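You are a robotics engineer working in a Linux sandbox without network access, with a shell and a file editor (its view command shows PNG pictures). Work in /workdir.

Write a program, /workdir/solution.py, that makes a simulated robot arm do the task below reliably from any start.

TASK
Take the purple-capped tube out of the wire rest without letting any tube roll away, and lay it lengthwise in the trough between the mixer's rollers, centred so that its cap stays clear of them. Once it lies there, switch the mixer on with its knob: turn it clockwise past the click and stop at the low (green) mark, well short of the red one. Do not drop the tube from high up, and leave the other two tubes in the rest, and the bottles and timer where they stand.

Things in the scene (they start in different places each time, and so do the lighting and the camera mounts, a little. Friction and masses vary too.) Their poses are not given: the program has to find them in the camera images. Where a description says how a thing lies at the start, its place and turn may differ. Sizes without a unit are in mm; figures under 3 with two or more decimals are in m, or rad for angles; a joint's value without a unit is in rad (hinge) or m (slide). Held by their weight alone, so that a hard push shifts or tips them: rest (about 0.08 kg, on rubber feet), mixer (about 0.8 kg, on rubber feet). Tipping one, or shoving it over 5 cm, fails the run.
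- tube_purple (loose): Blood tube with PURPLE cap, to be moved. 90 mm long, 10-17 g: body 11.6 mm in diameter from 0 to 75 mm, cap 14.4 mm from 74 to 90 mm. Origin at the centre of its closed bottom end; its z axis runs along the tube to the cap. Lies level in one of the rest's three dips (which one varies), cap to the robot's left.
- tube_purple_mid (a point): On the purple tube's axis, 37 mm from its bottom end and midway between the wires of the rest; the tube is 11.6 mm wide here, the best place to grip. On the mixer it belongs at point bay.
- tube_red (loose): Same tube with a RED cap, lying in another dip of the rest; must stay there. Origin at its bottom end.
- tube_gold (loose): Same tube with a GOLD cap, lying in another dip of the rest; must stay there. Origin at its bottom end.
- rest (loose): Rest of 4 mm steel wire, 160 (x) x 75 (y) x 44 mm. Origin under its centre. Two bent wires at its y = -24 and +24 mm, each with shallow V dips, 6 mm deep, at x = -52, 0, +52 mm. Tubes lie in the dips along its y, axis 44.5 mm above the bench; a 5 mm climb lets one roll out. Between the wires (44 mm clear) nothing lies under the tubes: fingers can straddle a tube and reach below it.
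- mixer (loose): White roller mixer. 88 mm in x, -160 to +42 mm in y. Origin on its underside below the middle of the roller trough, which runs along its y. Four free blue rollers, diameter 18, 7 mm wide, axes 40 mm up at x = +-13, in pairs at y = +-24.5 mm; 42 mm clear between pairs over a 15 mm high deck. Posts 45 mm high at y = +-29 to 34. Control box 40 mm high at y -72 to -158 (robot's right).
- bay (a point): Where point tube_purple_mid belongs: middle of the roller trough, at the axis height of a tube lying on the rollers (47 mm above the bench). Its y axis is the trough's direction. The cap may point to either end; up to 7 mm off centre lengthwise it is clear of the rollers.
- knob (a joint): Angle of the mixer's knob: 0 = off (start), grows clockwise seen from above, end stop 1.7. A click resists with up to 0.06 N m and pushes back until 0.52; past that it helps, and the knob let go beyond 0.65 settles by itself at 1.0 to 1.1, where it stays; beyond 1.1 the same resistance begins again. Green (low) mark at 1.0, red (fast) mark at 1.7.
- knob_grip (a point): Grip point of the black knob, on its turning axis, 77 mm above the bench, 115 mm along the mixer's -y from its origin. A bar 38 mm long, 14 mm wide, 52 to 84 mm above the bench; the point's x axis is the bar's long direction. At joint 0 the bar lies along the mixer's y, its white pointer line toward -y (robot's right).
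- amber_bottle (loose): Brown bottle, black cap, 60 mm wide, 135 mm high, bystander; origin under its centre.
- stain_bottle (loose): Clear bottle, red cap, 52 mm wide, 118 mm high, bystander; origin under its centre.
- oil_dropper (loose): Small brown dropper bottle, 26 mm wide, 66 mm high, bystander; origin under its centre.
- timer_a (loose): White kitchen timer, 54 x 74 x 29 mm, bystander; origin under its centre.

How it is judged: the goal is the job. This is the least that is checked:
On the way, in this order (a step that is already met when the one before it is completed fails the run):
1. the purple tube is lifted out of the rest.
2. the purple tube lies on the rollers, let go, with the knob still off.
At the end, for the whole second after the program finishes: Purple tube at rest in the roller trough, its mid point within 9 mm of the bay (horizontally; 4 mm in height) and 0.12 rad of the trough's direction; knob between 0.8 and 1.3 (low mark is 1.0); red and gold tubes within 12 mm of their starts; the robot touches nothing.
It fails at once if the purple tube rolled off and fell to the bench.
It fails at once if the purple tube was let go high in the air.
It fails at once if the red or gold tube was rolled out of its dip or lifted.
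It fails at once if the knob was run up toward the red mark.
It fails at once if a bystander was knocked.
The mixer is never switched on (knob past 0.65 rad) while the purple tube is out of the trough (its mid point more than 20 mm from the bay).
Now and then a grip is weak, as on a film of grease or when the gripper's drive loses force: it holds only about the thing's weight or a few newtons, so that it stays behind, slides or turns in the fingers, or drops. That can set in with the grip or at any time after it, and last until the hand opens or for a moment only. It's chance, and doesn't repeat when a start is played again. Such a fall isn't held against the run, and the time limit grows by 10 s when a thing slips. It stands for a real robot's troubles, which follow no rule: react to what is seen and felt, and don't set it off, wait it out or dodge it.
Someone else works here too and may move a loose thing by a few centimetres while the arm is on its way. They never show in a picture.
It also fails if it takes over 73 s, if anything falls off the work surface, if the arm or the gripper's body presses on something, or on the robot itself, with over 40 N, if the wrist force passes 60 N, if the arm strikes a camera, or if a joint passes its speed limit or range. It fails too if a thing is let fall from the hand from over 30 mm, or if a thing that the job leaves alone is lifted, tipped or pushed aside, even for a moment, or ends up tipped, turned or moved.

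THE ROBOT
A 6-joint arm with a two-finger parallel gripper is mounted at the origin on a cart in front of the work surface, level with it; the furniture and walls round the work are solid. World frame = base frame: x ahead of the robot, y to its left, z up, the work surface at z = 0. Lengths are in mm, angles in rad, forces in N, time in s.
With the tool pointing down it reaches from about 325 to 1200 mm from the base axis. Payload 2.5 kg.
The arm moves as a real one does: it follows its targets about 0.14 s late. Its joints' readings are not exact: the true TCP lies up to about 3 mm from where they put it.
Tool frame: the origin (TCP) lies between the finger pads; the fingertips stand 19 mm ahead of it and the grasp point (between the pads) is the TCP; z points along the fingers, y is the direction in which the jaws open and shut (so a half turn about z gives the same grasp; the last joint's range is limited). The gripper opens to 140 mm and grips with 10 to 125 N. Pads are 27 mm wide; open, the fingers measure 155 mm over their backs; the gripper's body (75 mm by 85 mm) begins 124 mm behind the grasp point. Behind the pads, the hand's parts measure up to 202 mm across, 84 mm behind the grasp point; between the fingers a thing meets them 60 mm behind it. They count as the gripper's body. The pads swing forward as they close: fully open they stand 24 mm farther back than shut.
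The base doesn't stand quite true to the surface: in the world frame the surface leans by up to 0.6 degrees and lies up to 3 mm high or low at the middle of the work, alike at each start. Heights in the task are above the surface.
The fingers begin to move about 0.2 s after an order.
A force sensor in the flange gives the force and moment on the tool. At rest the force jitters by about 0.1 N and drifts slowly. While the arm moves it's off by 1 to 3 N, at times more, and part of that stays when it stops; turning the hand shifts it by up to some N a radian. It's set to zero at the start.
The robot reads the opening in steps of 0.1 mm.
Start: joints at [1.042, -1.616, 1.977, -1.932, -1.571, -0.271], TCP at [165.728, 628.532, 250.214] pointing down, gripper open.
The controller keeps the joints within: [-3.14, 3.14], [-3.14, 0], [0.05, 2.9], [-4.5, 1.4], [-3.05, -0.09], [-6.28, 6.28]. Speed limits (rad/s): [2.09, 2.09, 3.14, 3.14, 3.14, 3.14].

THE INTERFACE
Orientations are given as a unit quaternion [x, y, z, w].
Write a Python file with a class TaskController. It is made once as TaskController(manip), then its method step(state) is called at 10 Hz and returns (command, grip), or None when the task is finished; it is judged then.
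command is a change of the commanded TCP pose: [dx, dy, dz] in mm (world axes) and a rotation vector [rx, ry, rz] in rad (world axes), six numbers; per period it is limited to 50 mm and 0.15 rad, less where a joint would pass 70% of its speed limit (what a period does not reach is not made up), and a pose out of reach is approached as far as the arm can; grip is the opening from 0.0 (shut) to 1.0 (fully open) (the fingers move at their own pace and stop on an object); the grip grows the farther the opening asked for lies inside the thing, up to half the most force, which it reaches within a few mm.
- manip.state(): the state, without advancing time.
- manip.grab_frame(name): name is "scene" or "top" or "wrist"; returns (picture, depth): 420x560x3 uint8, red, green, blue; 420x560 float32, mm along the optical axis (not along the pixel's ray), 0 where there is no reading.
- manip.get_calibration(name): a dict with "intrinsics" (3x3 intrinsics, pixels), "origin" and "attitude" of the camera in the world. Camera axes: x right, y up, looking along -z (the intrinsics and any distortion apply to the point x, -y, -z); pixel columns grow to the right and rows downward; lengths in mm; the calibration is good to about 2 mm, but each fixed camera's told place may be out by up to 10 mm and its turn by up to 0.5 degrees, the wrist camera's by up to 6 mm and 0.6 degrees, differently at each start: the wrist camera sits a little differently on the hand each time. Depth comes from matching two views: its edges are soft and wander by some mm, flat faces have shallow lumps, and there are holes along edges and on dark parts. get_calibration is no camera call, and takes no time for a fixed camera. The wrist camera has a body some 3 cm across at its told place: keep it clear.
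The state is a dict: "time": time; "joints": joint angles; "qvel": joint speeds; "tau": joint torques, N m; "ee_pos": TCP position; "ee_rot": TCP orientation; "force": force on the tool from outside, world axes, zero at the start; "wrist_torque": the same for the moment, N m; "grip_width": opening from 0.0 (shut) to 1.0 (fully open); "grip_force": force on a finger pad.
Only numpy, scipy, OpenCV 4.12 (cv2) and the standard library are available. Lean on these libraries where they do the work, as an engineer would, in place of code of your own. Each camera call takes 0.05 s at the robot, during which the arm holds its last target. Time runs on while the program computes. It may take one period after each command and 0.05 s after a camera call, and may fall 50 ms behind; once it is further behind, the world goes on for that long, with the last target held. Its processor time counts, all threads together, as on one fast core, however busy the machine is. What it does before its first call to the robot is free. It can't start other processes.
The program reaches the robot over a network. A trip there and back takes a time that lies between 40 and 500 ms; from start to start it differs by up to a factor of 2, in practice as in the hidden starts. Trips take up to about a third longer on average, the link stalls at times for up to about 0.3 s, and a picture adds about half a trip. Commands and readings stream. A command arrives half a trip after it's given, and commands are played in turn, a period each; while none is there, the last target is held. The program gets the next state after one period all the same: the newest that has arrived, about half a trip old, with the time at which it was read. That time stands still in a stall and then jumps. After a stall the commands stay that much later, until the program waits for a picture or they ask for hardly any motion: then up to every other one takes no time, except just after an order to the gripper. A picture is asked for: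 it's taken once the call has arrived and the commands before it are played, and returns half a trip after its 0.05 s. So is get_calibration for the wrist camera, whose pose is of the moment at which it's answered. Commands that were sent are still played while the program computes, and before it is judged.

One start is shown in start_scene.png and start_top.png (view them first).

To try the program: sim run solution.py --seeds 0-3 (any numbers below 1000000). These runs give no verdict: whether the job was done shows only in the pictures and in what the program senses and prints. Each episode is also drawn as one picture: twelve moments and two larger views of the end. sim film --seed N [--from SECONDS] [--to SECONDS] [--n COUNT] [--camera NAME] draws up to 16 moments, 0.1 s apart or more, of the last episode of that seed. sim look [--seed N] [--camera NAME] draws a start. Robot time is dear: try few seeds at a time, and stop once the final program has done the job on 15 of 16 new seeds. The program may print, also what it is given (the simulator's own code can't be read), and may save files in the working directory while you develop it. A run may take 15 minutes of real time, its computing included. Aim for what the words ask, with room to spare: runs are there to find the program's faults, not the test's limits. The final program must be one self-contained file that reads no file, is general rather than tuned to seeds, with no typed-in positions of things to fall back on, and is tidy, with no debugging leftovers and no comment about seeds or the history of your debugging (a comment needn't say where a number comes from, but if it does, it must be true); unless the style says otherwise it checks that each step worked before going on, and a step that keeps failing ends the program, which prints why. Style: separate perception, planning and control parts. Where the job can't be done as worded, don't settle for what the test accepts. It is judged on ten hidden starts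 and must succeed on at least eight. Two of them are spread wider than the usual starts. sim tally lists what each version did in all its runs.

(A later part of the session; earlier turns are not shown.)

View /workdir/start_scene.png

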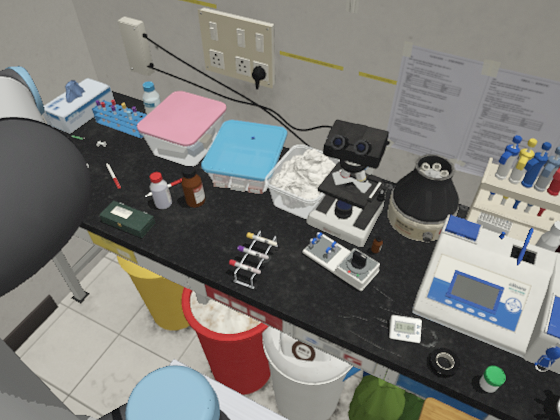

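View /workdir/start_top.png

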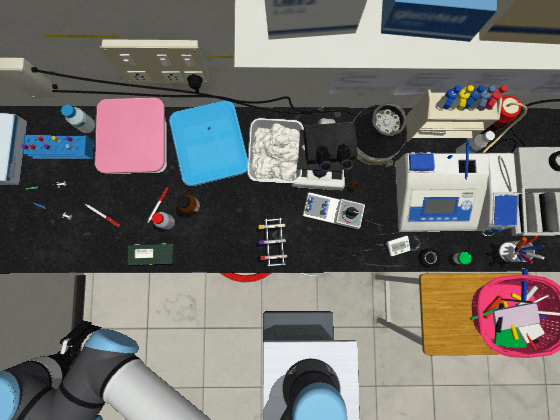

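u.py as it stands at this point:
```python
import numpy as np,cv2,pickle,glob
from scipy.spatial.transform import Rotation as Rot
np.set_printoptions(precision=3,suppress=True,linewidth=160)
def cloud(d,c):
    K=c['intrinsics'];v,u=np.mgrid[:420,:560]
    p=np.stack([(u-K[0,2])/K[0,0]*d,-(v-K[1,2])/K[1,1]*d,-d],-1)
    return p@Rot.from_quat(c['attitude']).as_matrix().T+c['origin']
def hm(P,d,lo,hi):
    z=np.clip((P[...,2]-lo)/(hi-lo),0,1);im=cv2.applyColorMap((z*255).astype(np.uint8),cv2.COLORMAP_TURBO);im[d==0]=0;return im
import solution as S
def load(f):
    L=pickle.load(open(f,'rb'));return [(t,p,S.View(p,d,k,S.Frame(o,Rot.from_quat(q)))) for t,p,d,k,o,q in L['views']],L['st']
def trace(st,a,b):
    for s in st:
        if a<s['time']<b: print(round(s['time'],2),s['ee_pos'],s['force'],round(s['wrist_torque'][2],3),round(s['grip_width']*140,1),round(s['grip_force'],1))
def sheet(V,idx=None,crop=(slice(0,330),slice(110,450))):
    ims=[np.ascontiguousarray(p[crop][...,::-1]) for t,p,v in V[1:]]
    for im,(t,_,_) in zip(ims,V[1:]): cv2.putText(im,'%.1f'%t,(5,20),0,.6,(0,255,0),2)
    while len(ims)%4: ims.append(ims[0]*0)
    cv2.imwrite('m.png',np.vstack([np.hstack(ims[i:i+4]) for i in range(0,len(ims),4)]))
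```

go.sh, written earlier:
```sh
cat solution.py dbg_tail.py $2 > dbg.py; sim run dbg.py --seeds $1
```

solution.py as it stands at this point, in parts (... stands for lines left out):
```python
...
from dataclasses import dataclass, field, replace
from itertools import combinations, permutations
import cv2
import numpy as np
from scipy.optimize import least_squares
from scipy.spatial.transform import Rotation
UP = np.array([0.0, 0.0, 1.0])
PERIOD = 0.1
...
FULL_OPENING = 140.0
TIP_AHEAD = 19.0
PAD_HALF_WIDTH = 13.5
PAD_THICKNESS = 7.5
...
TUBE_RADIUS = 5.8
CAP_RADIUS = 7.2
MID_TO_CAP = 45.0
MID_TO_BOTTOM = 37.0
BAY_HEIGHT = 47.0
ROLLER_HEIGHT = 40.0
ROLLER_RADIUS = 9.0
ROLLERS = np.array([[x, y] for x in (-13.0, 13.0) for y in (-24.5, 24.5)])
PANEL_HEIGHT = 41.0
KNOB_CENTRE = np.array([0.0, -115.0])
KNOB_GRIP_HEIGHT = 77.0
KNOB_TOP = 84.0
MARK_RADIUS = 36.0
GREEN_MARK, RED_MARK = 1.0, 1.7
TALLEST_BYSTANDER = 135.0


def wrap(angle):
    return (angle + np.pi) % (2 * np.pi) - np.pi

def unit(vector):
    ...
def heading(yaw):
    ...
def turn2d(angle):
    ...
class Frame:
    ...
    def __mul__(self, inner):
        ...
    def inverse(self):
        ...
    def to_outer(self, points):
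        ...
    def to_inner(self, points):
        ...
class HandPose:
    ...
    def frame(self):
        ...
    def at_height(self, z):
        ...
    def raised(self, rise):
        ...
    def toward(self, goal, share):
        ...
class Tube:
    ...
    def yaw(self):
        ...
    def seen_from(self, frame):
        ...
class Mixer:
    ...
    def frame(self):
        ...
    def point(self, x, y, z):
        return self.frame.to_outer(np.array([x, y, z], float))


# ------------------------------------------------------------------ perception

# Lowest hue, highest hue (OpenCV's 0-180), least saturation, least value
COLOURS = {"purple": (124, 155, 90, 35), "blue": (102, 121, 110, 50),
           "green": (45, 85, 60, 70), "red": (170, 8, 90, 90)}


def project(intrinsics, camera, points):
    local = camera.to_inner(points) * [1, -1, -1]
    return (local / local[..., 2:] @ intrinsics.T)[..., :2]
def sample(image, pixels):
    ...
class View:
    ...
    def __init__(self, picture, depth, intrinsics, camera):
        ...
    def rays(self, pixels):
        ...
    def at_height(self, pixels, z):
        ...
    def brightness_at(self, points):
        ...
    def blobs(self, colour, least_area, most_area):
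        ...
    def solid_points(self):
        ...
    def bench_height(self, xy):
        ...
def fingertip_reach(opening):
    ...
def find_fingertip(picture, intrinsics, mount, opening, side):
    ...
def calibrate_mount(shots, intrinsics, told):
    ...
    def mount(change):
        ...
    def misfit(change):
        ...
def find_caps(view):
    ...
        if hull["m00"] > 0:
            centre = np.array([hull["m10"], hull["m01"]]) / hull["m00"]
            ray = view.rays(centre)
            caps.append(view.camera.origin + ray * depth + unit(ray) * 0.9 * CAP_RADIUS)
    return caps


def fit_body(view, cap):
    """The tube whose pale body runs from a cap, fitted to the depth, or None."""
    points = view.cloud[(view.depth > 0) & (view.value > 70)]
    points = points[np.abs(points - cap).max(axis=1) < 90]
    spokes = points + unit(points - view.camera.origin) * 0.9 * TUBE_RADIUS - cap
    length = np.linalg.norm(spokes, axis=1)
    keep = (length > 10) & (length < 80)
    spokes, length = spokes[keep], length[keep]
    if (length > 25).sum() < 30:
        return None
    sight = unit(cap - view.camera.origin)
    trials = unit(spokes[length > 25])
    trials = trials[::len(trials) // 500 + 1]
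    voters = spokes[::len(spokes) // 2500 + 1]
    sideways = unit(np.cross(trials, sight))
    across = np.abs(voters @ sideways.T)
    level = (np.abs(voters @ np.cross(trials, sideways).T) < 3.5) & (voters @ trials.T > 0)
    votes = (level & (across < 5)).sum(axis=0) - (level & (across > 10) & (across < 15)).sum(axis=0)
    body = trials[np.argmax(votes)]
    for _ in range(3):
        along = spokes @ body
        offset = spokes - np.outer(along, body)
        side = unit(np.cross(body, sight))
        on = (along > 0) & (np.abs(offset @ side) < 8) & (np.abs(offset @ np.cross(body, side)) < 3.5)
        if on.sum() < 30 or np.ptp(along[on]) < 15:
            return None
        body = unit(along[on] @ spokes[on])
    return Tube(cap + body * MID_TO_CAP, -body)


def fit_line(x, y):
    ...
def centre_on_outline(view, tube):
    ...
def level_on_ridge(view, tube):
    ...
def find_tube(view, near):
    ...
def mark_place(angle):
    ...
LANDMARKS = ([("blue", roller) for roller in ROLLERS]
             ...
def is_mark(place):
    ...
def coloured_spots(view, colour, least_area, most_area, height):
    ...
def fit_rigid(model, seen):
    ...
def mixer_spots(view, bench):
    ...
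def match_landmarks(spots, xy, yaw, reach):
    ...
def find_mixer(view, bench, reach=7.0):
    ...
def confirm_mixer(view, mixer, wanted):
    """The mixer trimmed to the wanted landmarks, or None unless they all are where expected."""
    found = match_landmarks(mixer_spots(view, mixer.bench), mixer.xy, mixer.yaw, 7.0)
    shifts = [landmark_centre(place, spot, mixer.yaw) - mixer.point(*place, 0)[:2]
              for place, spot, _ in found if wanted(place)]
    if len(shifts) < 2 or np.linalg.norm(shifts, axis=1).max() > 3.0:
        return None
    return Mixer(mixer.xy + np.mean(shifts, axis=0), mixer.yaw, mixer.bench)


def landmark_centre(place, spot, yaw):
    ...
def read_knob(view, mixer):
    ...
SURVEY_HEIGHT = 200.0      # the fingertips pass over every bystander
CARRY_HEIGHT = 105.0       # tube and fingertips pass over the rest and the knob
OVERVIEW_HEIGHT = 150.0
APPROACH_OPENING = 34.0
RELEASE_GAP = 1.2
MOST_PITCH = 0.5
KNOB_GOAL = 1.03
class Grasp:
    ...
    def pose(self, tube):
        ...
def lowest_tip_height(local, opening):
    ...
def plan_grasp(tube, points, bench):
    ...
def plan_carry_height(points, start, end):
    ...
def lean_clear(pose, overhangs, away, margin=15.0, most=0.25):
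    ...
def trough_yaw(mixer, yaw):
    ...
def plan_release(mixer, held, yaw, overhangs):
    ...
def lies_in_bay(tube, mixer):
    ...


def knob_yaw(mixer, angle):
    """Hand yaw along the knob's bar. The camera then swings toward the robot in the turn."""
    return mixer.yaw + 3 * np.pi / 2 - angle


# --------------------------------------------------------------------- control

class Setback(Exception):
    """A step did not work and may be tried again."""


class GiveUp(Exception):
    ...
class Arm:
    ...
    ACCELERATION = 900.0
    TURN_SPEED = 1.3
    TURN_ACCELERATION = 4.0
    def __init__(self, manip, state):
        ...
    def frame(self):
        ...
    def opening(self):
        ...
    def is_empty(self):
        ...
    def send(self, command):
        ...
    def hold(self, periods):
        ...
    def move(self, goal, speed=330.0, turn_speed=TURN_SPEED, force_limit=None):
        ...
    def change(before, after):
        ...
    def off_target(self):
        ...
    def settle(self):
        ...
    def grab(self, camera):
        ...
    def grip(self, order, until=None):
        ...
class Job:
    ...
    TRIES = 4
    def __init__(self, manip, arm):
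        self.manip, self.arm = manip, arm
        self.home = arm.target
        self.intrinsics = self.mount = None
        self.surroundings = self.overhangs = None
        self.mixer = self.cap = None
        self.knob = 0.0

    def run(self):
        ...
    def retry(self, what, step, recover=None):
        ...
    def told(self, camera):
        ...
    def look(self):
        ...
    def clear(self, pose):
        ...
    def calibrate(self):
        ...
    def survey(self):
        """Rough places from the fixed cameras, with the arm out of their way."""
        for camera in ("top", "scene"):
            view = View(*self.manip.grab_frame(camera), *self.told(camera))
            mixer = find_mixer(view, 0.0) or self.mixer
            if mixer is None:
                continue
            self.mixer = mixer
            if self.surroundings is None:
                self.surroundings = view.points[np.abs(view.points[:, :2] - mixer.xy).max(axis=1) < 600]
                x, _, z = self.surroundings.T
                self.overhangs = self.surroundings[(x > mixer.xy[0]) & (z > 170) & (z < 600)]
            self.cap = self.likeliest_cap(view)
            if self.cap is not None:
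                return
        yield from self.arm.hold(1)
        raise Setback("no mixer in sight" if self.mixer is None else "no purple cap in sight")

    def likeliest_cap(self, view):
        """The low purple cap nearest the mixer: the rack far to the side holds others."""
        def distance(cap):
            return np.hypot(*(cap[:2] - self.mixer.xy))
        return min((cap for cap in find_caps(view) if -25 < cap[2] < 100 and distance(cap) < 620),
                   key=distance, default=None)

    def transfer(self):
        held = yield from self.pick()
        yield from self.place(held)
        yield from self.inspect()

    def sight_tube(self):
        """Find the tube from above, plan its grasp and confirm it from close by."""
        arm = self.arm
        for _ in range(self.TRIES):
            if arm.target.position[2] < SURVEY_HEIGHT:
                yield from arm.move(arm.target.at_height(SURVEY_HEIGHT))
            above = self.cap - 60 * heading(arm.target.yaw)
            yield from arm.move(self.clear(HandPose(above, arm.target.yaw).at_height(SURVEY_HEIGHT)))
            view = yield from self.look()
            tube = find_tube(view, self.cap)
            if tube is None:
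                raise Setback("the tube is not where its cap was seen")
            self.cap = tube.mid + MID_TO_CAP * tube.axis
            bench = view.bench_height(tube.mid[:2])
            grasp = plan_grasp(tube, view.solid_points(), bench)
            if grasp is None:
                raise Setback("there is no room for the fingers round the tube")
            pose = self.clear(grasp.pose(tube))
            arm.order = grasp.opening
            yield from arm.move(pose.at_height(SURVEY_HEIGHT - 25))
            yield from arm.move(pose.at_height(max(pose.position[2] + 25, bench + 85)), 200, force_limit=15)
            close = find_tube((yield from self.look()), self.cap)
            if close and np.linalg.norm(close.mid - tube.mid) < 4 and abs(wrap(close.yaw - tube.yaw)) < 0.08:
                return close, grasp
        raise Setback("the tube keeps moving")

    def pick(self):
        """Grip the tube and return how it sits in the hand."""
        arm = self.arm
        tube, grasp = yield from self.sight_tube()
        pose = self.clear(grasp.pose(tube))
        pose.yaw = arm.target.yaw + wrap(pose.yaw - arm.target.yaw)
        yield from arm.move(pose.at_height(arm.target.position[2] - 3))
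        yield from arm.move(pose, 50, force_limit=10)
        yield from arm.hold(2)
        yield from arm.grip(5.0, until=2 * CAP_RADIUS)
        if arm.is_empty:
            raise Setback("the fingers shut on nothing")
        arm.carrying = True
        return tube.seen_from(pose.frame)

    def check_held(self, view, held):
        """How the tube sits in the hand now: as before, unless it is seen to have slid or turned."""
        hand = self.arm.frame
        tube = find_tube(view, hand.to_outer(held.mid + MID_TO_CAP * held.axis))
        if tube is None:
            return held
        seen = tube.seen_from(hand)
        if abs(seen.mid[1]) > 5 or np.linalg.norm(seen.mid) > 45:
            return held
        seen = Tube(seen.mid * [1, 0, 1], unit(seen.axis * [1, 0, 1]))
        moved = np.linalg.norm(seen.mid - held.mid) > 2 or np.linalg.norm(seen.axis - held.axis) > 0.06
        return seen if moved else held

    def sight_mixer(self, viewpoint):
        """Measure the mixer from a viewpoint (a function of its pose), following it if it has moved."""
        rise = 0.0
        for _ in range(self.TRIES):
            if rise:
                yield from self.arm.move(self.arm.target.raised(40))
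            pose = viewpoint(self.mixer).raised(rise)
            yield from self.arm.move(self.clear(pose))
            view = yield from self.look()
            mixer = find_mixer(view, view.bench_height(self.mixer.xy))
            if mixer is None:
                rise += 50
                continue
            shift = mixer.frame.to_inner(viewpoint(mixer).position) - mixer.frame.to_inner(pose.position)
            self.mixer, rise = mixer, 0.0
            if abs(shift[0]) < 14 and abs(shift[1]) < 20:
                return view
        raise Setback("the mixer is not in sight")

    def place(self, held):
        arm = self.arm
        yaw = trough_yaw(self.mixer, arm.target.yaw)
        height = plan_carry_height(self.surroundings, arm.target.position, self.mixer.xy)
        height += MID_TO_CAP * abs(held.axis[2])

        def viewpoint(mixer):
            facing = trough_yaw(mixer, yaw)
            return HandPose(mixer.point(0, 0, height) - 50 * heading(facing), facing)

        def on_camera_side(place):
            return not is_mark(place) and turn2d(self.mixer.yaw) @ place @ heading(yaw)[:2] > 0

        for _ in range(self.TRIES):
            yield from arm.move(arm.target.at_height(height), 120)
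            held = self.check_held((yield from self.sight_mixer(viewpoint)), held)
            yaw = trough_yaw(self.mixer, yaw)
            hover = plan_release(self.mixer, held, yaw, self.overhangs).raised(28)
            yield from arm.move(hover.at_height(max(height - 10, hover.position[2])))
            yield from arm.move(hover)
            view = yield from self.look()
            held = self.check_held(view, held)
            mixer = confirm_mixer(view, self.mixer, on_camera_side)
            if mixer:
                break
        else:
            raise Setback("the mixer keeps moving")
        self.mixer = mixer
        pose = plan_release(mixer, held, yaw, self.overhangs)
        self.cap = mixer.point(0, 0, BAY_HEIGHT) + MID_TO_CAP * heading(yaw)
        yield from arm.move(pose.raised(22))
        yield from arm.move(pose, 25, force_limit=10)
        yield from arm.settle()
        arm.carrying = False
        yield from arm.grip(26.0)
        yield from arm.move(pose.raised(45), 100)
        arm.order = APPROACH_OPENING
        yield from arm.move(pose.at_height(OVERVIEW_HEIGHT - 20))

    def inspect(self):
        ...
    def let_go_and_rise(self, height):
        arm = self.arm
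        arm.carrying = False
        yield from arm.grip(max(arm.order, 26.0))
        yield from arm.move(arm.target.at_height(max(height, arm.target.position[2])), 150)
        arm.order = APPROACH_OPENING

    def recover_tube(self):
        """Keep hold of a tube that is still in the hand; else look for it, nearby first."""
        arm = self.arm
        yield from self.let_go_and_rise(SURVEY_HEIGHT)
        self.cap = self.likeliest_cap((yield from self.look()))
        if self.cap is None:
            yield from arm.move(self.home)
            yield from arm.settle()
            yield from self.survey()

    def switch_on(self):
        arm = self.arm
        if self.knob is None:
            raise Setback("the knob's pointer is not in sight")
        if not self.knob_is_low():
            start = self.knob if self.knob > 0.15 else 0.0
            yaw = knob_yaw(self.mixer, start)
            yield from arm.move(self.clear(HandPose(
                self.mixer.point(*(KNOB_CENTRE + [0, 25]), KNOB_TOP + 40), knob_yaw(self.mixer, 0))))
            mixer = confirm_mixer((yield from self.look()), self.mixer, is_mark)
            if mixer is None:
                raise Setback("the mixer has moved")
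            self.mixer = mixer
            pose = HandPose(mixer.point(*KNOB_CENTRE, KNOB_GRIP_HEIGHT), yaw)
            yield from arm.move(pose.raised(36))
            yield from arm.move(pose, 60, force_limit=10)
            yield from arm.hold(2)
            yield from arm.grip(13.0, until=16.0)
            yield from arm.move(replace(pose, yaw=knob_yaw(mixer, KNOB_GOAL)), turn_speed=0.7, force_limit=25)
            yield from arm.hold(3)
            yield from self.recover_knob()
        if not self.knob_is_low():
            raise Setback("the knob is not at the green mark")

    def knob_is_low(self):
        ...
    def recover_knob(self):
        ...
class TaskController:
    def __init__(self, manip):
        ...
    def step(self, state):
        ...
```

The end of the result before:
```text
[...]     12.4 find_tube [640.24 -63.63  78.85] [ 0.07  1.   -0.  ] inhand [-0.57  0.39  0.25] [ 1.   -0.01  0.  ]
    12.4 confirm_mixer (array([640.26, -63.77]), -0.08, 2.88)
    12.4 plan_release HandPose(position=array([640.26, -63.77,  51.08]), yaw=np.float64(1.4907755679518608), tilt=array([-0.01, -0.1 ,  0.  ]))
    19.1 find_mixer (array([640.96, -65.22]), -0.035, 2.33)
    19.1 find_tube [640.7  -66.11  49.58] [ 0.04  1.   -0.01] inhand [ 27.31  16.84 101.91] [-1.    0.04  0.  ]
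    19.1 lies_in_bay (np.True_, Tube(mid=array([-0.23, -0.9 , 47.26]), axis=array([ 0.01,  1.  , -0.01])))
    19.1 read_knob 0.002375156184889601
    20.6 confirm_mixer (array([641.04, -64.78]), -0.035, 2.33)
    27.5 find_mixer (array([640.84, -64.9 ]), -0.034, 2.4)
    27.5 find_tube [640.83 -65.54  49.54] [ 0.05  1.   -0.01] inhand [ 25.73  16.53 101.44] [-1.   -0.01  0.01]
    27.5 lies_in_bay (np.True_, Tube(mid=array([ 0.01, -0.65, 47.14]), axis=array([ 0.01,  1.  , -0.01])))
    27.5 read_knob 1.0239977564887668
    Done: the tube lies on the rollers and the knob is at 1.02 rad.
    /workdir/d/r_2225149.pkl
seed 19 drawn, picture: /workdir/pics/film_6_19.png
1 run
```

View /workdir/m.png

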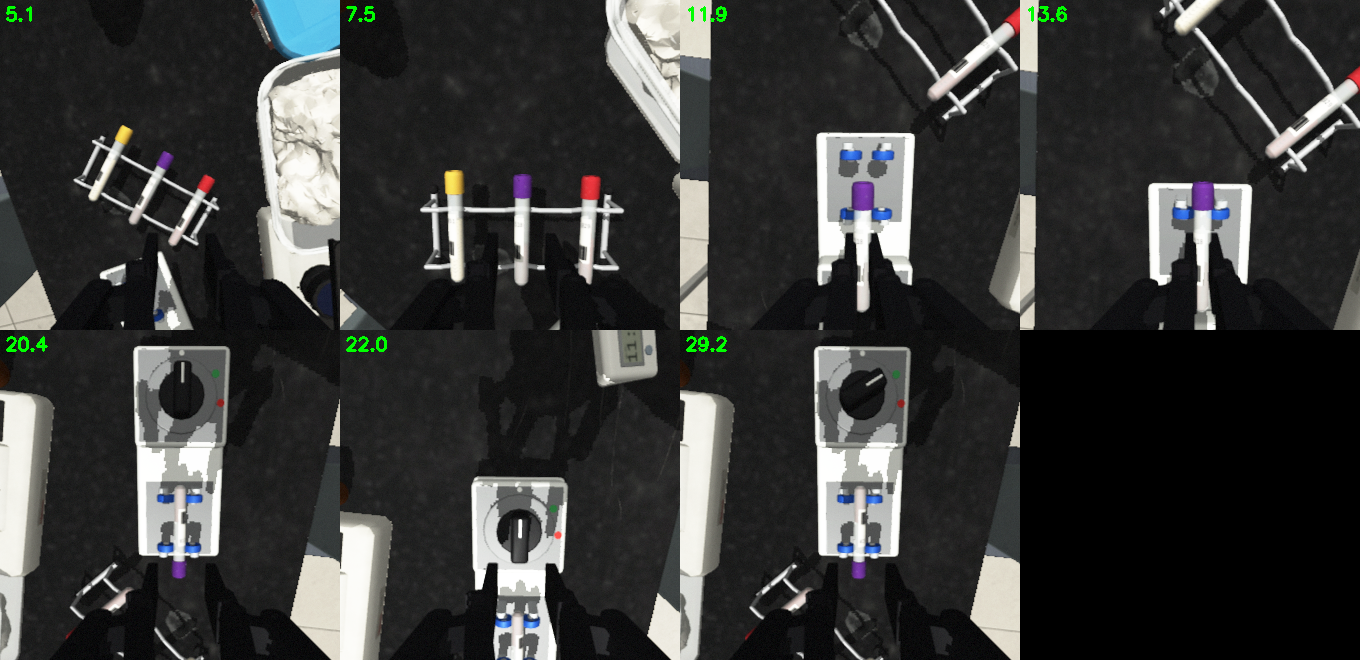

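```bash
cd /workdir; python3 - <<'E'
s=open('solution.py').read()
def rep(a,b):
    global s
    assert s.count(a)==1,a
    s=s.replace(a,b)
rep('"green": (45, 85, 60, 70), "red": (170, 8, 90, 90)','"green": (45, 85, 55, 35), "red": (170, 8, 90, 45)')
rep('"purple": (124, 155, 90, 35), "blue": (102, 121, 110, 50)','"purple": (124, 155, 90, 30), "blue": (102, 121, 110, 40)')
rep('''            return HandPose(mixer.point(0, 0, height) - 50 * heading(facing), facing)''',
'''            return HandPose(mixer.point(-50, 0, height) - 45 * heading(facing), facing)''')
rep('''unless they all are where expected."""''','''unless they are where expected."""''')
rep("if len(shifts) < 2 or np","if not shifts or np")
rep('''        held = yield from self.pick()
        yield from self.place(held)
''','''        if not self.arm.carrying:
            yield from self.pick()
        yield from self.place()
''')
rep('''        """Grip the tube and return how it sits in the hand."""\n''','')
rep("        return tube.seen_from(pose.frame)","        self.held = tube.seen_from(pose.frame)")
rep("self.mixer = self.cap = None","self.mixer = self.cap = self.held = None")
a=s.index("    def check_held");b=s.index("    def sight_mixer")
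s=s[:a]+'''    def check_held(self, view):
        """Update how the tube sits in the hand if it is seen to have slid or turned."""
        hand, held = self.arm.frame, self.held
        tube = find_tube(view, hand.to_outer(held.mid + MID_TO_CAP * held.axis))
        if tube is None:
            return
        seen = tube.seen_from(hand)
        between_pads = abs(seen.mid[1]) < 5 and np.linalg.norm(seen.mid) < 45
        seen = Tube(seen.mid * [1, 0, 1], unit(seen.axis * [1, 0, 1]))
        if between_pads and (np.linalg.norm(seen.mid - held.mid) > 1.2
                             or np.linalg.norm(seen.axis - held.axis) > 0.04):
            self.held = seen

'''+s[b:]
rep("def place(self, held):","def place(self):")
rep("abs(held.axis[2])\n","abs(self.held.axis[2])\n")
rep("held = self.check_held((yield from self.sight_mixer(viewpoint)), held)","self.check_held((yield from self.sight_mixer(viewpoint)))")
rep("plan_release(self.mixer, held,","plan_release(self.mixer, self.held,")
rep("plan_release(mixer, held, yaw, self","plan_release(mixer, self.held, yaw, self")
rep("held = self.check_held(view, held)","self.check_held(view)")
rep('''        arm = self.arm
        yield from self.let_go_and_rise(SURVEY_HEIGHT)''','''        arm = self.arm
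        if arm.carrying:
            return
        yield from self.let_go_and_rise(SURVEY_HEIGHT)''')
rep('''        arm.carrying = False
        yield from arm.grip(max(''','''        yield from arm.grip(max(''')
rep('''            pose = HandPose(mixer.point(*KNOB_CENTRE, KNOB_GRIP_HEIGHT), yaw)
''','''            pose, order = plan_knob_grip(mixer, start, self.overhangs)
''')
rep("            yaw = knob_yaw(self.mixer, start)\n","")
rep("arm.grip(13.0, until=16.0)","arm.grip(order, until=order + 3)")
rep('''# --------------------------------------------------------------------- control''','''def plan_knob_grip(mixer, angle, overhangs):
    """The hand pose on the knob and a light grip's opening, wider when the hand leans."""
    grip = mixer.point(*KNOB_CENTRE, KNOB_GRIP_HEIGHT)
    pose = lean_clear(HandPose(grip, knob_yaw(mixer, angle)), overhangs, -heading(mixer.yaw), 8.0, 0.12)
    overlap = KNOB_TOP - KNOB_GRIP_HEIGHT + TIP_AHEAD
    pose.position = grip + np.cross(pose.tilt, UP) * (TIP_AHEAD - overlap / 2)
    return pose, KNOB_WIDTH - 1 + overlap * np.linalg.norm(pose.tilt)


# --------------------------------------------------------------------- control''')
rep("KNOB_TOP = 84.0\n","KNOB_TOP = 84.0\nKNOB_WIDTH = 14.0\n")
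open('solution.py','w').write(s)
E
for s in $(seq 25 70); do sim look --seed $s --camera top >/dev/null; done
cat > t3.py <<'E'
from u import *
im,d,c=pickle.load(open('d/p0_216296.pkl','rb'))['top'];cam=S.Frame(c['origin'],Rot.from_quat(c['attitude']))
v=S.View(im,np.ones_like(d),c['intrinsics'],cam);d=(40-cam.origin[2])/(v.cloud-cam.origin)[...,2]
for f in sorted(glob.glob('pics/look_*.png'),key=lambda f:int(f[10:-4])):
    if f.endswith('_7.png'): continue
    v=S.View(cv2.imread(f)[...,::-1].copy(),d,c['intrinsics'],cam);m=S.find_mixer(v,0)
    print(f,m and (m.xy.round(),round(float(m.yaw),2),len(S.match_landmarks(S.mixer_spots(v,0),m.xy,m.yaw,7))),[(k[:2].round()) for k in S.find_caps(v) if abs(k[1])<720],[len(p) for p,_ in v.blobs('purple',40,450) if 100<p[0,0]<480])
E
python3 t3.py
```

```text
pics/look_1.png (array([591.,  42.]), -0.05, 6) [array([503., 409.])] [24]
pics/look_2.png (array([500.,  -7.]), 0.12, 6) [array([572., 151.]), array([ 339., -713.])] [21]
pics/look_3.png (array([544., -52.]), 0.12, 6) [array([548., 299.])] [23]
pics/look_4.png (array([530.,  -7.]), -0.18, 6) [array([449., 209.]), array([ 308., -716.])] [25]
pics/look_5.png (array([519., -61.]), 0.11, 6) [array([492., 400.]), array([ 323., -716.]), array([ 235., -623.])] [20]
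pics/look_6.png (array([560., 107.]), -0.21, 6) [array([565., 337.]), array([ 302., -695.]), array([ 272., -689.])] [22]
pics/look_8.png (array([565., -90.]), 0.17, 6) [array([457., 235.]), array([ 338., -700.]), array([ 247., -609.])] [24]
pics/look_9.png (array([452.,   1.]), 0.06, 6) [array([394., 276.])] [23]
pics/look_10.png (array([519., -97.]), 0.1, 6) [array([597., 292.]), array([ 217., -643.])] [20]
pics/look_11.png (array([497.,  -7.]), -0.2, 6) [array([505., 219.])] [20]
pics/look_12.png (array([474.,   2.]), -0.0, 6) [array([581., 315.])] [24]
pics/look_13.png (array([518.,  33.]), 0.21, 6) [array([426., 252.]), array([ 282., -680.])] [22]
pics/look_14.png (array([490.,   8.]), 0.19, 6) [array([553., 313.])] [19]
pics/look_15.png (array([ 533., -110.]), 0.1, 6) [array([552., 293.])] [24]
pics/look_16.png (array([536.,   2.]), -0.17, 6) [array([495., 235.])] [22]
pics/look_17.png (array([485.,  88.]), -0.22, 6) [array([516., 369.])] [22]
pics/look_18.png (array([458., -73.]), 0.06, 6) [array([469., 338.])] [16]
pics/look_19.png (array([506.,  -0.]), 0.09, 6) [array([471., 311.])] [24]
pics/look_20.png (array([614., -53.]), -0.02, 6) [array([528., 330.])] [20]
pics/look_21.png (array([482.,  47.]), -0.3, 6) [array([592., 308.])] [24]
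pics/look_22.png (array([485., -35.]), 0.24, 6) [array([518., 299.])] [20]
pics/look_23.png (array([516.,   1.]), -0.26, 6) [array([455., 327.]), array([ 198., -616.])] [25]
pics/look_24.png (array([533., -39.]), 0.06, 6) [array([526., 396.]), array([ 301., -677.])] [22]
pics/look_25.png (array([535., -89.]), -0.09, 6) [array([500., 241.])] [25]
pics/look_26.png (array([544., -13.]), -0.17, 6) [array([506., 252.]), array([ 284., -678.])] [22]
pics/look_27.png (array([540.,  57.]), 0.19, 6) [array([455., 326.])] [22]
pics/look_28.png (array([463.,  15.]), -0.18, 6) [array([536., 293.])] [19]
pics/look_29.png (array([637., -29.]), 0.02, 6) [array([416., 416.]), array([ 325., -713.]), array([ 324., -697.])] [23]
pics/look_30.png (array([460., 100.]), -0.29, 6) [array([448., 342.])] [23]
pics/look_31.png (array([443.,  83.]), -0.02, 6) [array([481., 257.]), array([ 305., -720.])] [20]
pics/look_32.png (array([543., -25.]), -0.13, 6) [array([493., 236.])] [24]
pics/look_33.png (array([475.,  18.]), -0.22, 6) [array([502., 215.]), array([ 307., -707.])] [24]
pics/look_34.png (array([474.,  53.]), -0.3, 6) [array([377., 271.])] [28]
pics/look_35.png (array([515.,   3.]), -0.21, 6) [array([519., 218.]), array([ 320., -715.])] [20]
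pics/look_36.png (array([483.,   3.]), 0.03, 6) [array([559., 239.])] [19]
pics/look_37.png (array([ 552., -112.]), -0.01, 6) [array([495., 206.])] [23]
pics/look_38.png (array([510.,  -7.]), 0.09, 6) [array([527., 359.])] [21]
pics/look_39.png (array([ 530., -102.]), -0.07, 6) [array([543., 211.])] [25]
pics/look_40.png (array([505., -86.]), 0.28, 6) [array([578., 336.])] [22]
pics/look_41.png (array([464., -73.]), 0.13, 6) [array([521., 235.])] [23]
pics/look_42.png (array([435., -12.]), -0.28, 6) [array([564., 294.])] [22]
pics/look_43.png (array([549.,   3.]), -0.3, 6) [array([419., 308.]), array([ 222., -695.])] [21]
pics/look_44.png (array([604.,  -2.]), 0.27, 6) [array([517., 141.])] [22]
pics/look_45.png (array([509., -93.]), 0.23, 6) [array([518., 258.])] [24]
pics/look_46.png (array([498.,  81.]), 0.21, 6) [array([418., 266.])] [25]
pics/look_47.png (array([640., -30.]), -0.22, 6) [array([521., 309.])] [25]
pics/look_48.png (array([537., -85.]), 0.14, 6) [array([581., 170.])] [23]
pics/look_49.png (array([543., -77.]), 0.15, 6) [array([444., 198.])] [20]
pics/look_50.png (array([564.,  36.]), -0.25, 6) [array([614., 299.])] [20]
pics/look_51.png (array([494., 100.]), 0.21, 6) [array([519., 384.])] [20]
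pics/look_52.png (array([508.,  57.]), 0.01, 6) [array([572., 241.]), array([ 304., -691.]), array([ 221., -596.])] [22]
pics/look_53.png (array([420.,   8.]), 0.16, 6) [array([486., 235.]), array([ 310., -696.])] [27]
pics/look_54.png (array([578., -70.]), 0.09, 6) [array([487., 241.])] [24]
pics/look_55.png (array([452.,  -7.]), -0.19, 6) [array([524., 242.]), array([ 305., -706.])] [22]
pics/look_56.png (array([503., -31.]), 0.01, 6) [array([532., 200.]), array([ 318., -704.])] [23]
pics/look_57.png (array([579.,  94.]), -0.18, 6) [array([482., 292.]), array([ 328., -709.])] [21]
pics/look_58.png (array([571.,  41.]), -0.16, 6) [array([568., 284.])] [23]
pics/look_59.png (array([513., -19.]), -0.06, 6) [array([485., 385.]), array([ 354., -676.]), array([ 291., -669.])] [21]
pics/look_60.png (array([536.,  47.]), -0.22, 6) [array([552., 239.]), array([ 311., -689.])] [20]
pics/look_61.png (array([616., -80.]), -0.2, 6) [array([443., 253.])] [24]
pics/look_62.png (array([580.,  50.]), 0.21, 6) [array([527., 212.])] [25]
pics/look_63.png (array([517.,  27.]), -0.06, 6) [array([489., 221.])] [25]
pics/look_64.png (array([463., -35.]), -0.28, 6) [array([536., 379.]), array([ 327., -718.]), array([ 278., -717.])] [22]
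pics/look_65.png (array([441., -58.]), 0.16, 6) [array([462., 358.])] [26]
pics/look_66.png (array([585., -77.]), -0.01, 6) [array([431., 366.]), array([ 317., -704.])] [23]
pics/look_67.png (array([527., -71.]), -0.16, 6) [array([501., 230.]), array([ 341., -719.]), array([ 294., -708.])] [26]
pics/look_68.png (array([553.,  16.]), -0.1, 6) [array([520., 176.])] [20]
pics/look_69.png (array([511., -86.]), 0.04, 6) [array([497., 284.]), array([ 264., -685.])] [21]
pics/look_70.png (array([525., -47.]), 0.11, 6) [array([443., 175.]), array([ 306., -710.]), array([ 222., -613.])] [21]
pics/look_71.png (array([511., -44.]), -0.23, 6) [array([569., 349.]), array([ 215., -583.])] [21]
```

```bash
cd /workdir; python3 - <<'E'
s=open('solution.py').read()
def rep(a,b):
    global s
    assert s.count(a)==1,a
    s=s.replace(a,b)
a=s.index("    def likeliest_cap");b=s.index("    def transfer")
s=s[:a]+s[b:]
rep("self.likeliest_cap(view)","likeliest_cap(view, mixer)")
rep("self.likeliest_cap((yield from self.look()))","likeliest_cap((yield from self.look()), self.mixer)")
rep('''def fit_body(''','''def likeliest_cap(view, mixer):
    """The purple cap low over the black bench nearest the mixer, or None. Other purple things lie far off."""
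    def distance(cap):
        return np.hypot(*(cap[:2] - mixer.xy))

    def over_bench(cap):
        around = (view.depth > 0) & (np.abs(view.cloud[..., :2] - cap[:2]).max(axis=-1) < 80)
        bench = (np.abs(view.cloud[around, 2]) < 25) & (view.value[around] < 110)
        return -25 < cap[2] < 100 and bench.mean() > 0.15

    return min((cap for cap in find_caps(view) if distance(cap) < 680 and over_bench(cap)),
               key=distance, default=None)


def fit_body(''')
open('solution.py','w').write(s)
E
sh go.sh 28,46,49,43,33,1 | cut -c1-190
```

```text
seed 28: ran (32.47 s, 0.57 s of it while the program computed)
  peaks (forces smoothed over 0.04 s; joint_speed as a share of its limit): {'wrist_N': 9.55, 'joint_speed': 0.4}
  printed:
    1.6 calibrate_mount [-1.35  1.93 -1.78]
    1.6 find_mixer (array([660.9 , -41.16]), 0.025, 0.0)
    4.5 find_tube [451.76 350.14  41.91] [-0.3   0.95 -0.  ] inhand [ 10.47  28.98 158.09] [ 0.85 -0.53  0.  ]
    4.5 plan_grasp Grasp(along=np.float64(0.0), rise=0.0, opening=34.0)
    6.8 find_tube [450.93 349.31  42.38] [-0.29  0.96  0.  ] inhand [-0.54 -1.03 39.72] [ 1.    0.01 -0.  ]
    9.2 plan_carry_height 170.0
    12.5 find_mixer (array([658.83, -49.78]), 0.004, 1.21)
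    12.5 find_tube [612.1  -88.01 169.94] [-0.04  1.    0.  ] inhand [-0.62  0.07  0.09] [ 1.   -0.01 -0.  ]
    12.5 plan_release HandPose(position=array([658.83, -49.78,  49.41]), yaw=np.float64(1.57440599817912), tilt=array([-0.  , -0.19,  0.  ]))
    14.6 find_tube [658.8  -50.38  77.28] [-0.01  1.    0.  ] inhand [-0.6  -0.04  0.12] [ 1.   -0.01 -0.01]
    14.6 confirm_mixer (array([658.82, -51.32]), 0.004, 1.21)
    14.6 plan_release HandPose(position=array([658.82, -51.32,  49.41]), yaw=np.float64(1.57440599817912), tilt=array([-0.  , -0.19,  0.  ]))
    21.5 find_mixer (array([658.3 , -52.17]), 0.012, 0.71)
    21.5 find_tube [658.54 -51.58  48.08] [ 0.    1.   -0.01] inhand [25.27 25.78 99.86] [-1.   -0.    0.01]
    21.5 lies_in_bay (np.True_, Tube(mid=array([ 0.25,  0.59, 47.37]), axis=array([ 0.01,  1.  , -0.01])))
    21.5 read_knob -0.027249046845018516
    23.1 confirm_mixer (array([658.18, -51.86]), 0.012, 0.71)
    30.6 find_mixer (array([657.94, -52.19]), 0.012, 0.79)
    30.6 find_tube [658.37 -51.95  48.2 ] [-0.  1. -0.] inhand [25.09 25.18 99.37] [-1.   -0.01  0.01]
    30.6 lies_in_bay (np.True_, Tube(mid=array([ 0.44,  0.23, 47.41]), axis=array([ 0.01,  1.  , -0.  ])))
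    30.6 read_knob 0.9751515483371699
    Done: the tube lies on the rollers and the knob is at 0.98 rad.
    /workdir/d/r_2228533.pkl
seed 46: ran (30.55 s, 0.46 s of it while the program computed)
  peaks (forces smoothed over 0.04 s; joint_speed as a share of its limit): {'wrist_N': 6.05, 'joint_speed': 0.4}
  printed:
    1.4 calibrate_mount [-2.01  0.66  1.19]
    1.4 find_mixer (array([655.7 , -26.07]), -0.221, 0.0)
    4.5 find_tube [539.89 276.12  42.24] [-0.28  0.96 -0.01] inhand [ 24.01  14.84 157.76] [ 0.86 -0.51  0.01]
    4.5 plan_grasp Grasp(along=np.float64(0.0), rise=0.0, opening=34.0)
    6.7 find_tube [540.15 274.97  42.49] [-0.28  0.96  0.  ] inhand [-1.17 -0.05 39.6 ] [ 1. -0. -0.]
    9.0 plan_carry_height 105.0
    11.4 find_mixer (array([651.84, -19.67]), -0.243, 0.17)
    11.4 find_tube [597.33 -59.58 105.05] [0.21 0.98 0.  ] inhand [-0.5   0.41 -0.01] [ 1.   -0.01 -0.  ]
    11.4 plan_release HandPose(position=array([651.84, -19.67,  48.37]), yaw=np.float64(1.3280529016804368), tilt=array([-0.04, -0.17,  0.  ]))
    13.0 find_tube [651.98 -20.21  76.51] [ 0.24  0.97 -0.  ] inhand [-0.5   0.31 -0.1 ] [ 1.   -0.01  0.  ]
    13.0 confirm_mixer (array([651.81, -20.26]), -0.243, 0.17)
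    13.0 plan_release HandPose(position=array([651.81, -20.26,  48.37]), yaw=np.float64(1.3280529016804368), tilt=array([-0.04, -0.17,  0.  ]))
    19.9 find_mixer (array([651.66, -19.88]), -0.239, -0.27)
    19.9 find_tube [652.69 -19.69  47.18] [ 0.3   0.95 -0.01] inhand [24.23 24.78 99.97] [-1.   -0.06  0.02]
    19.9 lies_in_bay (np.True_, Tube(mid=array([ 0.95,  0.43, 47.45]), axis=array([ 0.06,  1.  , -0.01])))
    19.9 read_knob 0.010864864174536507
    21.5 confirm_mixer (array([652.15, -19.49]), -0.239, -0.27)
    28.7 find_mixer (array([651.75, -19.82]), -0.239, -0.25)
    28.7 find_tube [652.81 -19.7   47.2 ] [ 0.29  0.96 -0.  ] inhand [25.05 24.68 99.51] [-1.   -0.06  0.02]
    28.7 lies_in_bay (np.True_, Tube(mid=array([ 1.  ,  0.36, 47.45]), axis=array([ 0.06,  1.  , -0.  ])))
    28.7 read_knob 0.9822796558978987
    Done: the tube lies on the rollers and the knob is at 0.98 rad.
    /workdir/d/r_2228506.pkl
seed 49: ran (12.5 s, 0.49 s of it while the program computed)
  peaks (forces smoothed over 0.04 s; joint_speed as a share of its limit): {'wrist_N': 1.5, 'joint_speed': 0.26}
  printed:
    1.6 calibrate_mount [-0.77 -1.66  1.24]
    1.6 find_mixer (array([597.89,  43.61]), -0.211, 0.0)
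    5.1 find_tube [647.3  269.47  42.16] [-0.33  0.94 -0.  ] inhand [ 18.46  17.45 157.83] [ 0.83 -0.56  0.  ]
    5.1 plan_grasp None
    5.5 s, laying the tube on the rollers: there is no room for the fingers round the tube
    7.0 find_tube [647.25 269.41  42.12] [-0.33  0.94 -0.01] inhand [ 22.37  25.13 157.89] [ 0.83 -0.56  0.01]
    7.0 plan_grasp None
    7.4 s, laying the tube on the rollers: there is no room for the fingers round the tube
    8.8 find_tube [647.3  269.52  42.11] [-0.33  0.94 -0.  ] inhand [ 22.53  25.07 157.89] [ 0.83 -0.56  0.  ]
    8.8 plan_grasp None
    9.2 s, laying the tube on the rollers: there is no room for the fingers round the tube
    10.6 find_tube [647.25 269.55  42.11] [-0.33  0.94 -0.01] inhand [ 22.83  24.94 157.88] [ 0.83 -0.56  0.01]
    10.6 plan_grasp None
    11.0 s, laying the tube on the rollers: there is no room for the fingers round the tube
    Stopped: laying the tube on the rollers failed 4 times.
    /workdir/d/r_2228142.pkl
seed 43: ran (31.62 s, 0.52 s of it while the program computed)
  peaks (forces smoothed over 0.04 s; joint_speed as a share of its limit): {'wrist_N': 4.11, 'joint_speed': 0.4}
  printed:
    1.6 calibrate_mount [-2.58 -0.21  2.03]
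    1.6 find_mixer (array([621.71,  -1.26]), 0.275, 0.0)
    5.3 find_tube [538.35  98.96  45.06] [-0.17  0.99 -0.01] inhand [ 17.02  18.12 154.93] [ 0.91 -0.41  0.01]
    5.3 plan_grasp Grasp(along=np.float64(0.0), rise=0.0, opening=34.0)
    7.5 find_tube [537.82  98.12  44.93] [-0.17  0.99 -0.  ] inhand [-0.75 -0.66 40.5 ] [ 1. -0.  0.]
    10.1 plan_carry_height 105.0
    12.0 find_mixer (array([619.81,  -3.2 ]), 0.267, 1.7)
    12.0 find_tube [586.26 -58.36 104.77] [-0.28  0.96  0.  ] inhand [-0.34  0.39  0.27] [ 1.   -0.01 -0.  ]
    12.0 plan_release HandPose(position=array([619.81,  -3.2 ,  49.9 ]), yaw=np.float64(1.8379260807397817), tilt=array([ 0.02, -0.08,  0.  ]))
    13.7 find_tube [620.19  -3.2   77.62] [-0.28  0.96  0.  ] inhand [-0.1   0.36  0.29] [ 1.   -0.02 -0.  ]
    13.7 confirm_mixer (array([619.66,  -3.56]), 0.267, 1.7)
    13.7 plan_release HandPose(position=array([619.66,  -3.56,  49.9 ]), yaw=np.float64(1.8379260807397817), tilt=array([ 0.02, -0.08,  0.  ]))
    20.8 find_mixer (array([618.97,  -3.91]), 0.264, 1.32)
    20.8 find_tube [618.84  -4.09  48.51] [-0.26  0.96 -0.  ] inhand [ 25.31   7.1  102.94] [-1. -0.  0.]
    20.8 lies_in_bay (np.True_, Tube(mid=array([-0.17, -0.14, 47.19]), axis=array([-0.,  1., -0.])))
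    20.8 read_knob -0.0018159520597191795
    22.4 confirm_mixer (array([620.49,  -3.28]), 0.264, 1.32)
    29.7 find_mixer (array([618.87,  -3.85]), 0.264, 1.28)
    29.7 find_tube [618.83  -4.    48.46] [-0.26  0.97 -0.  ] inhand [ 25.25   7.96 102.57] [-1.  0.  0.]
    29.7 lies_in_bay (np.True_, Tube(mid=array([-0.08, -0.13, 47.18]), axis=array([-0.,  1., -0.])))
    29.7 read_knob 1.0035357069223148
    Done: the tube lies on the rollers and the knob is at 1.00 rad.
    /workdir/d/r_2228552.pkl
seed 33: ran (30.11 s, 0.37 s of it while the program computed)
  peaks (forces smoothed over 0.04 s; joint_speed as a share of its limit): {'wrist_N': 2.57, 'joint_speed': 0.4}; upsets: ['mixer was moved 18 mm at 6.0 s']
  printed:
    1.4 calibrate_mount [-3.36 -0.06 -0.11]
    1.4 find_mixer (array([520.45,  61.89]), -0.291, 0.0)
    4.2 find_tube [420.99 235.36  41.22] [-0.07  1.   -0.  ] inhand [ 12.69  13.26 158.79] [ 0.95 -0.32  0.  ]
    4.2 plan_grasp Grasp(along=np.float64(0.0), rise=0.0, opening=34.0)
    6.2 find_tube [421.61 235.05  42.23] [-0.07  1.   -0.  ] inhand [-0.35  0.61 39.11] [ 1. -0.  0.]
    8.4 plan_carry_height 105.0
    10.4 find_mixer (array([537.88,  65.63]), -0.296, -1.87)
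    11.4 find_mixer (array([537.56,  65.74]), -0.298, -1.89)
    11.4 find_tube [477.34  36.84 103.32] [ 0.28  0.96 -0.  ] inhand [-0.21  0.53 -0.06] [ 1.   -0.01  0.  ]
    11.4 plan_release HandPose(position=array([537.56,  65.74,  46.31]), yaw=np.float64(1.272925854615864), tilt=array([ 0., -0.,  0.]))
    13.0 find_tube [538.02  65.5   74.34] [ 0.29  0.96 -0.  ] inhand [-0.09  0.51 -0.02] [ 1.   -0.01  0.01]
    13.0 confirm_mixer (array([536.7 ,  65.31]), -0.298, -1.89)
    13.0 plan_release HandPose(position=array([536.7 ,  65.31,  46.31]), yaw=np.float64(1.272925854615864), tilt=array([ 0., -0.,  0.]))
    19.9 find_mixer (array([536.82,  65.83]), -0.295, -1.73)
    19.9 find_tube [536.87  66.11  45.92] [ 0.29  0.96 -0.01] inhand [ 24.18   0.08 102.21] [-1.    0.    0.01]
    19.9 lies_in_bay (np.True_, Tube(mid=array([-0.04,  0.28, 47.65]), axis=array([ 0.  ,  1.  , -0.01])))
    19.9 read_knob 0.019712713458383085
    21.4 confirm_mixer (array([537.79,  66.27]), -0.295, -1.73)
    28.3 find_mixer (array([536.68,  65.98]), -0.294, -1.72)
    28.3 find_tube [536.91  66.22  45.95] [ 0.29  0.96 -0.  ] inhand [ 25.3    0.84 102.32] [-1.  0.  0.]
    28.3 lies_in_bay (np.True_, Tube(mid=array([ 0.15,  0.3 , 47.68]), axis=array([-0.,  1., -0.])))
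    28.3 read_knob 0.9744195343751378
    Done: the tube lies on the rollers and the knob is at 0.97 rad.
    /workdir/d/r_2228852.pkl
seed 1: ran (29.52 s, 0.43 s of it while the program computed)
  peaks (forces smoothed over 0.04 s; joint_speed as a share of its limit): {'wrist_N': 2.06, 'joint_speed': 0.4}
  printed:
    1.4 calibrate_mount [4.38 3.74 1.06]
    1.4 find_mixer (array([590.65,  42.25]), -0.054, 0.0)
    4.0 find_tube [521.65 351.48  42.28] [-0.33  0.94 -0.01] inhand [  8.32  33.18 157.71] [ 0.83 -0.56  0.01]
    4.0 plan_grasp Grasp(along=np.float64(0.0), rise=0.0, opening=34.0)
    6.2 find_tube [521.74 351.85  42.78] [-0.33  0.94 -0.01] inhand [ 0.32  0.21 39.77] [ 1.   -0.    0.01]
    8.5 plan_carry_height 105.0
    11.0 find_mixer (array([596.29,  29.94]), -0.063, 0.39)
    11.0 find_tube [538.36  -0.05 105.27] [ 0.04  1.   -0.01] inhand [-0.09  0.09  0.05] [ 1.   -0.01  0.01]
    11.0 plan_release HandPose(position=array([596.29,  29.94,  48.59]), yaw=np.float64(1.507665830906277), tilt=array([ 0.01, -0.  ,  0.  ]))
    12.6 find_tube [596.65  29.7   76.52] [0.05 1.   0.  ] inhand [-0.21  0.4   0.06] [ 1.   -0.01  0.  ]
    12.6 confirm_mixer (array([595.66,  30.13]), -0.063, 0.39)
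    12.6 plan_release HandPose(position=array([595.66,  30.13,  48.59]), yaw=np.float64(1.507665830906277), tilt=array([ 0.01, -0.  ,  0.  ]))
    19.4 find_mixer (array([595.02,  31.03]), -0.06, 0.42)
    19.4 find_tube [595.26  30.7   47.85] [0.07 1.   0.  ] inhand [ 24.46   0.42 102.54] [-1.   -0.01 -0.  ]
    19.4 lies_in_bay (np.True_, Tube(mid=array([ 0.26, -0.32, 47.43]), axis=array([0.01, 1.  , 0.  ])))
    19.4 read_knob -0.00931379760532707
    20.9 confirm_mixer (array([595.76,  31.06]), -0.06, 0.42)
    27.8 find_mixer (array([595.02,  31.2 ]), -0.059, 0.47)
    27.8 find_tube [595.47  31.05  47.86] [ 0.05  1.   -0.  ] inhand [ 25.     0.28 102.55] [-1.    0.01  0.  ]
    27.8 lies_in_bay (np.True_, Tube(mid=array([ 0.46, -0.13, 47.39]), axis=array([-0.01,  1.  , -0.  ])))
    27.8 read_knob 0.9778823850071972
    Done: the tube lies on the rollers and the knob is at 0.98 rad.
    /workdir/d/r_2229169.pkl
seed 1 drawn, picture: /workdir/pics/film_12_1.png
seed 28 drawn, picture: /workdir/pics/film_12_28.png
seed 33 drawn, picture: /workdir/pics/film_12_33.png
seed 43 drawn, picture: /workdir/pics/film_12_43.png
seed 46 drawn, picture: /workdir/pics/film_12_46.png
seed 49 drawn, picture: /workdir/pics/film_12_49.png
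6 run
```

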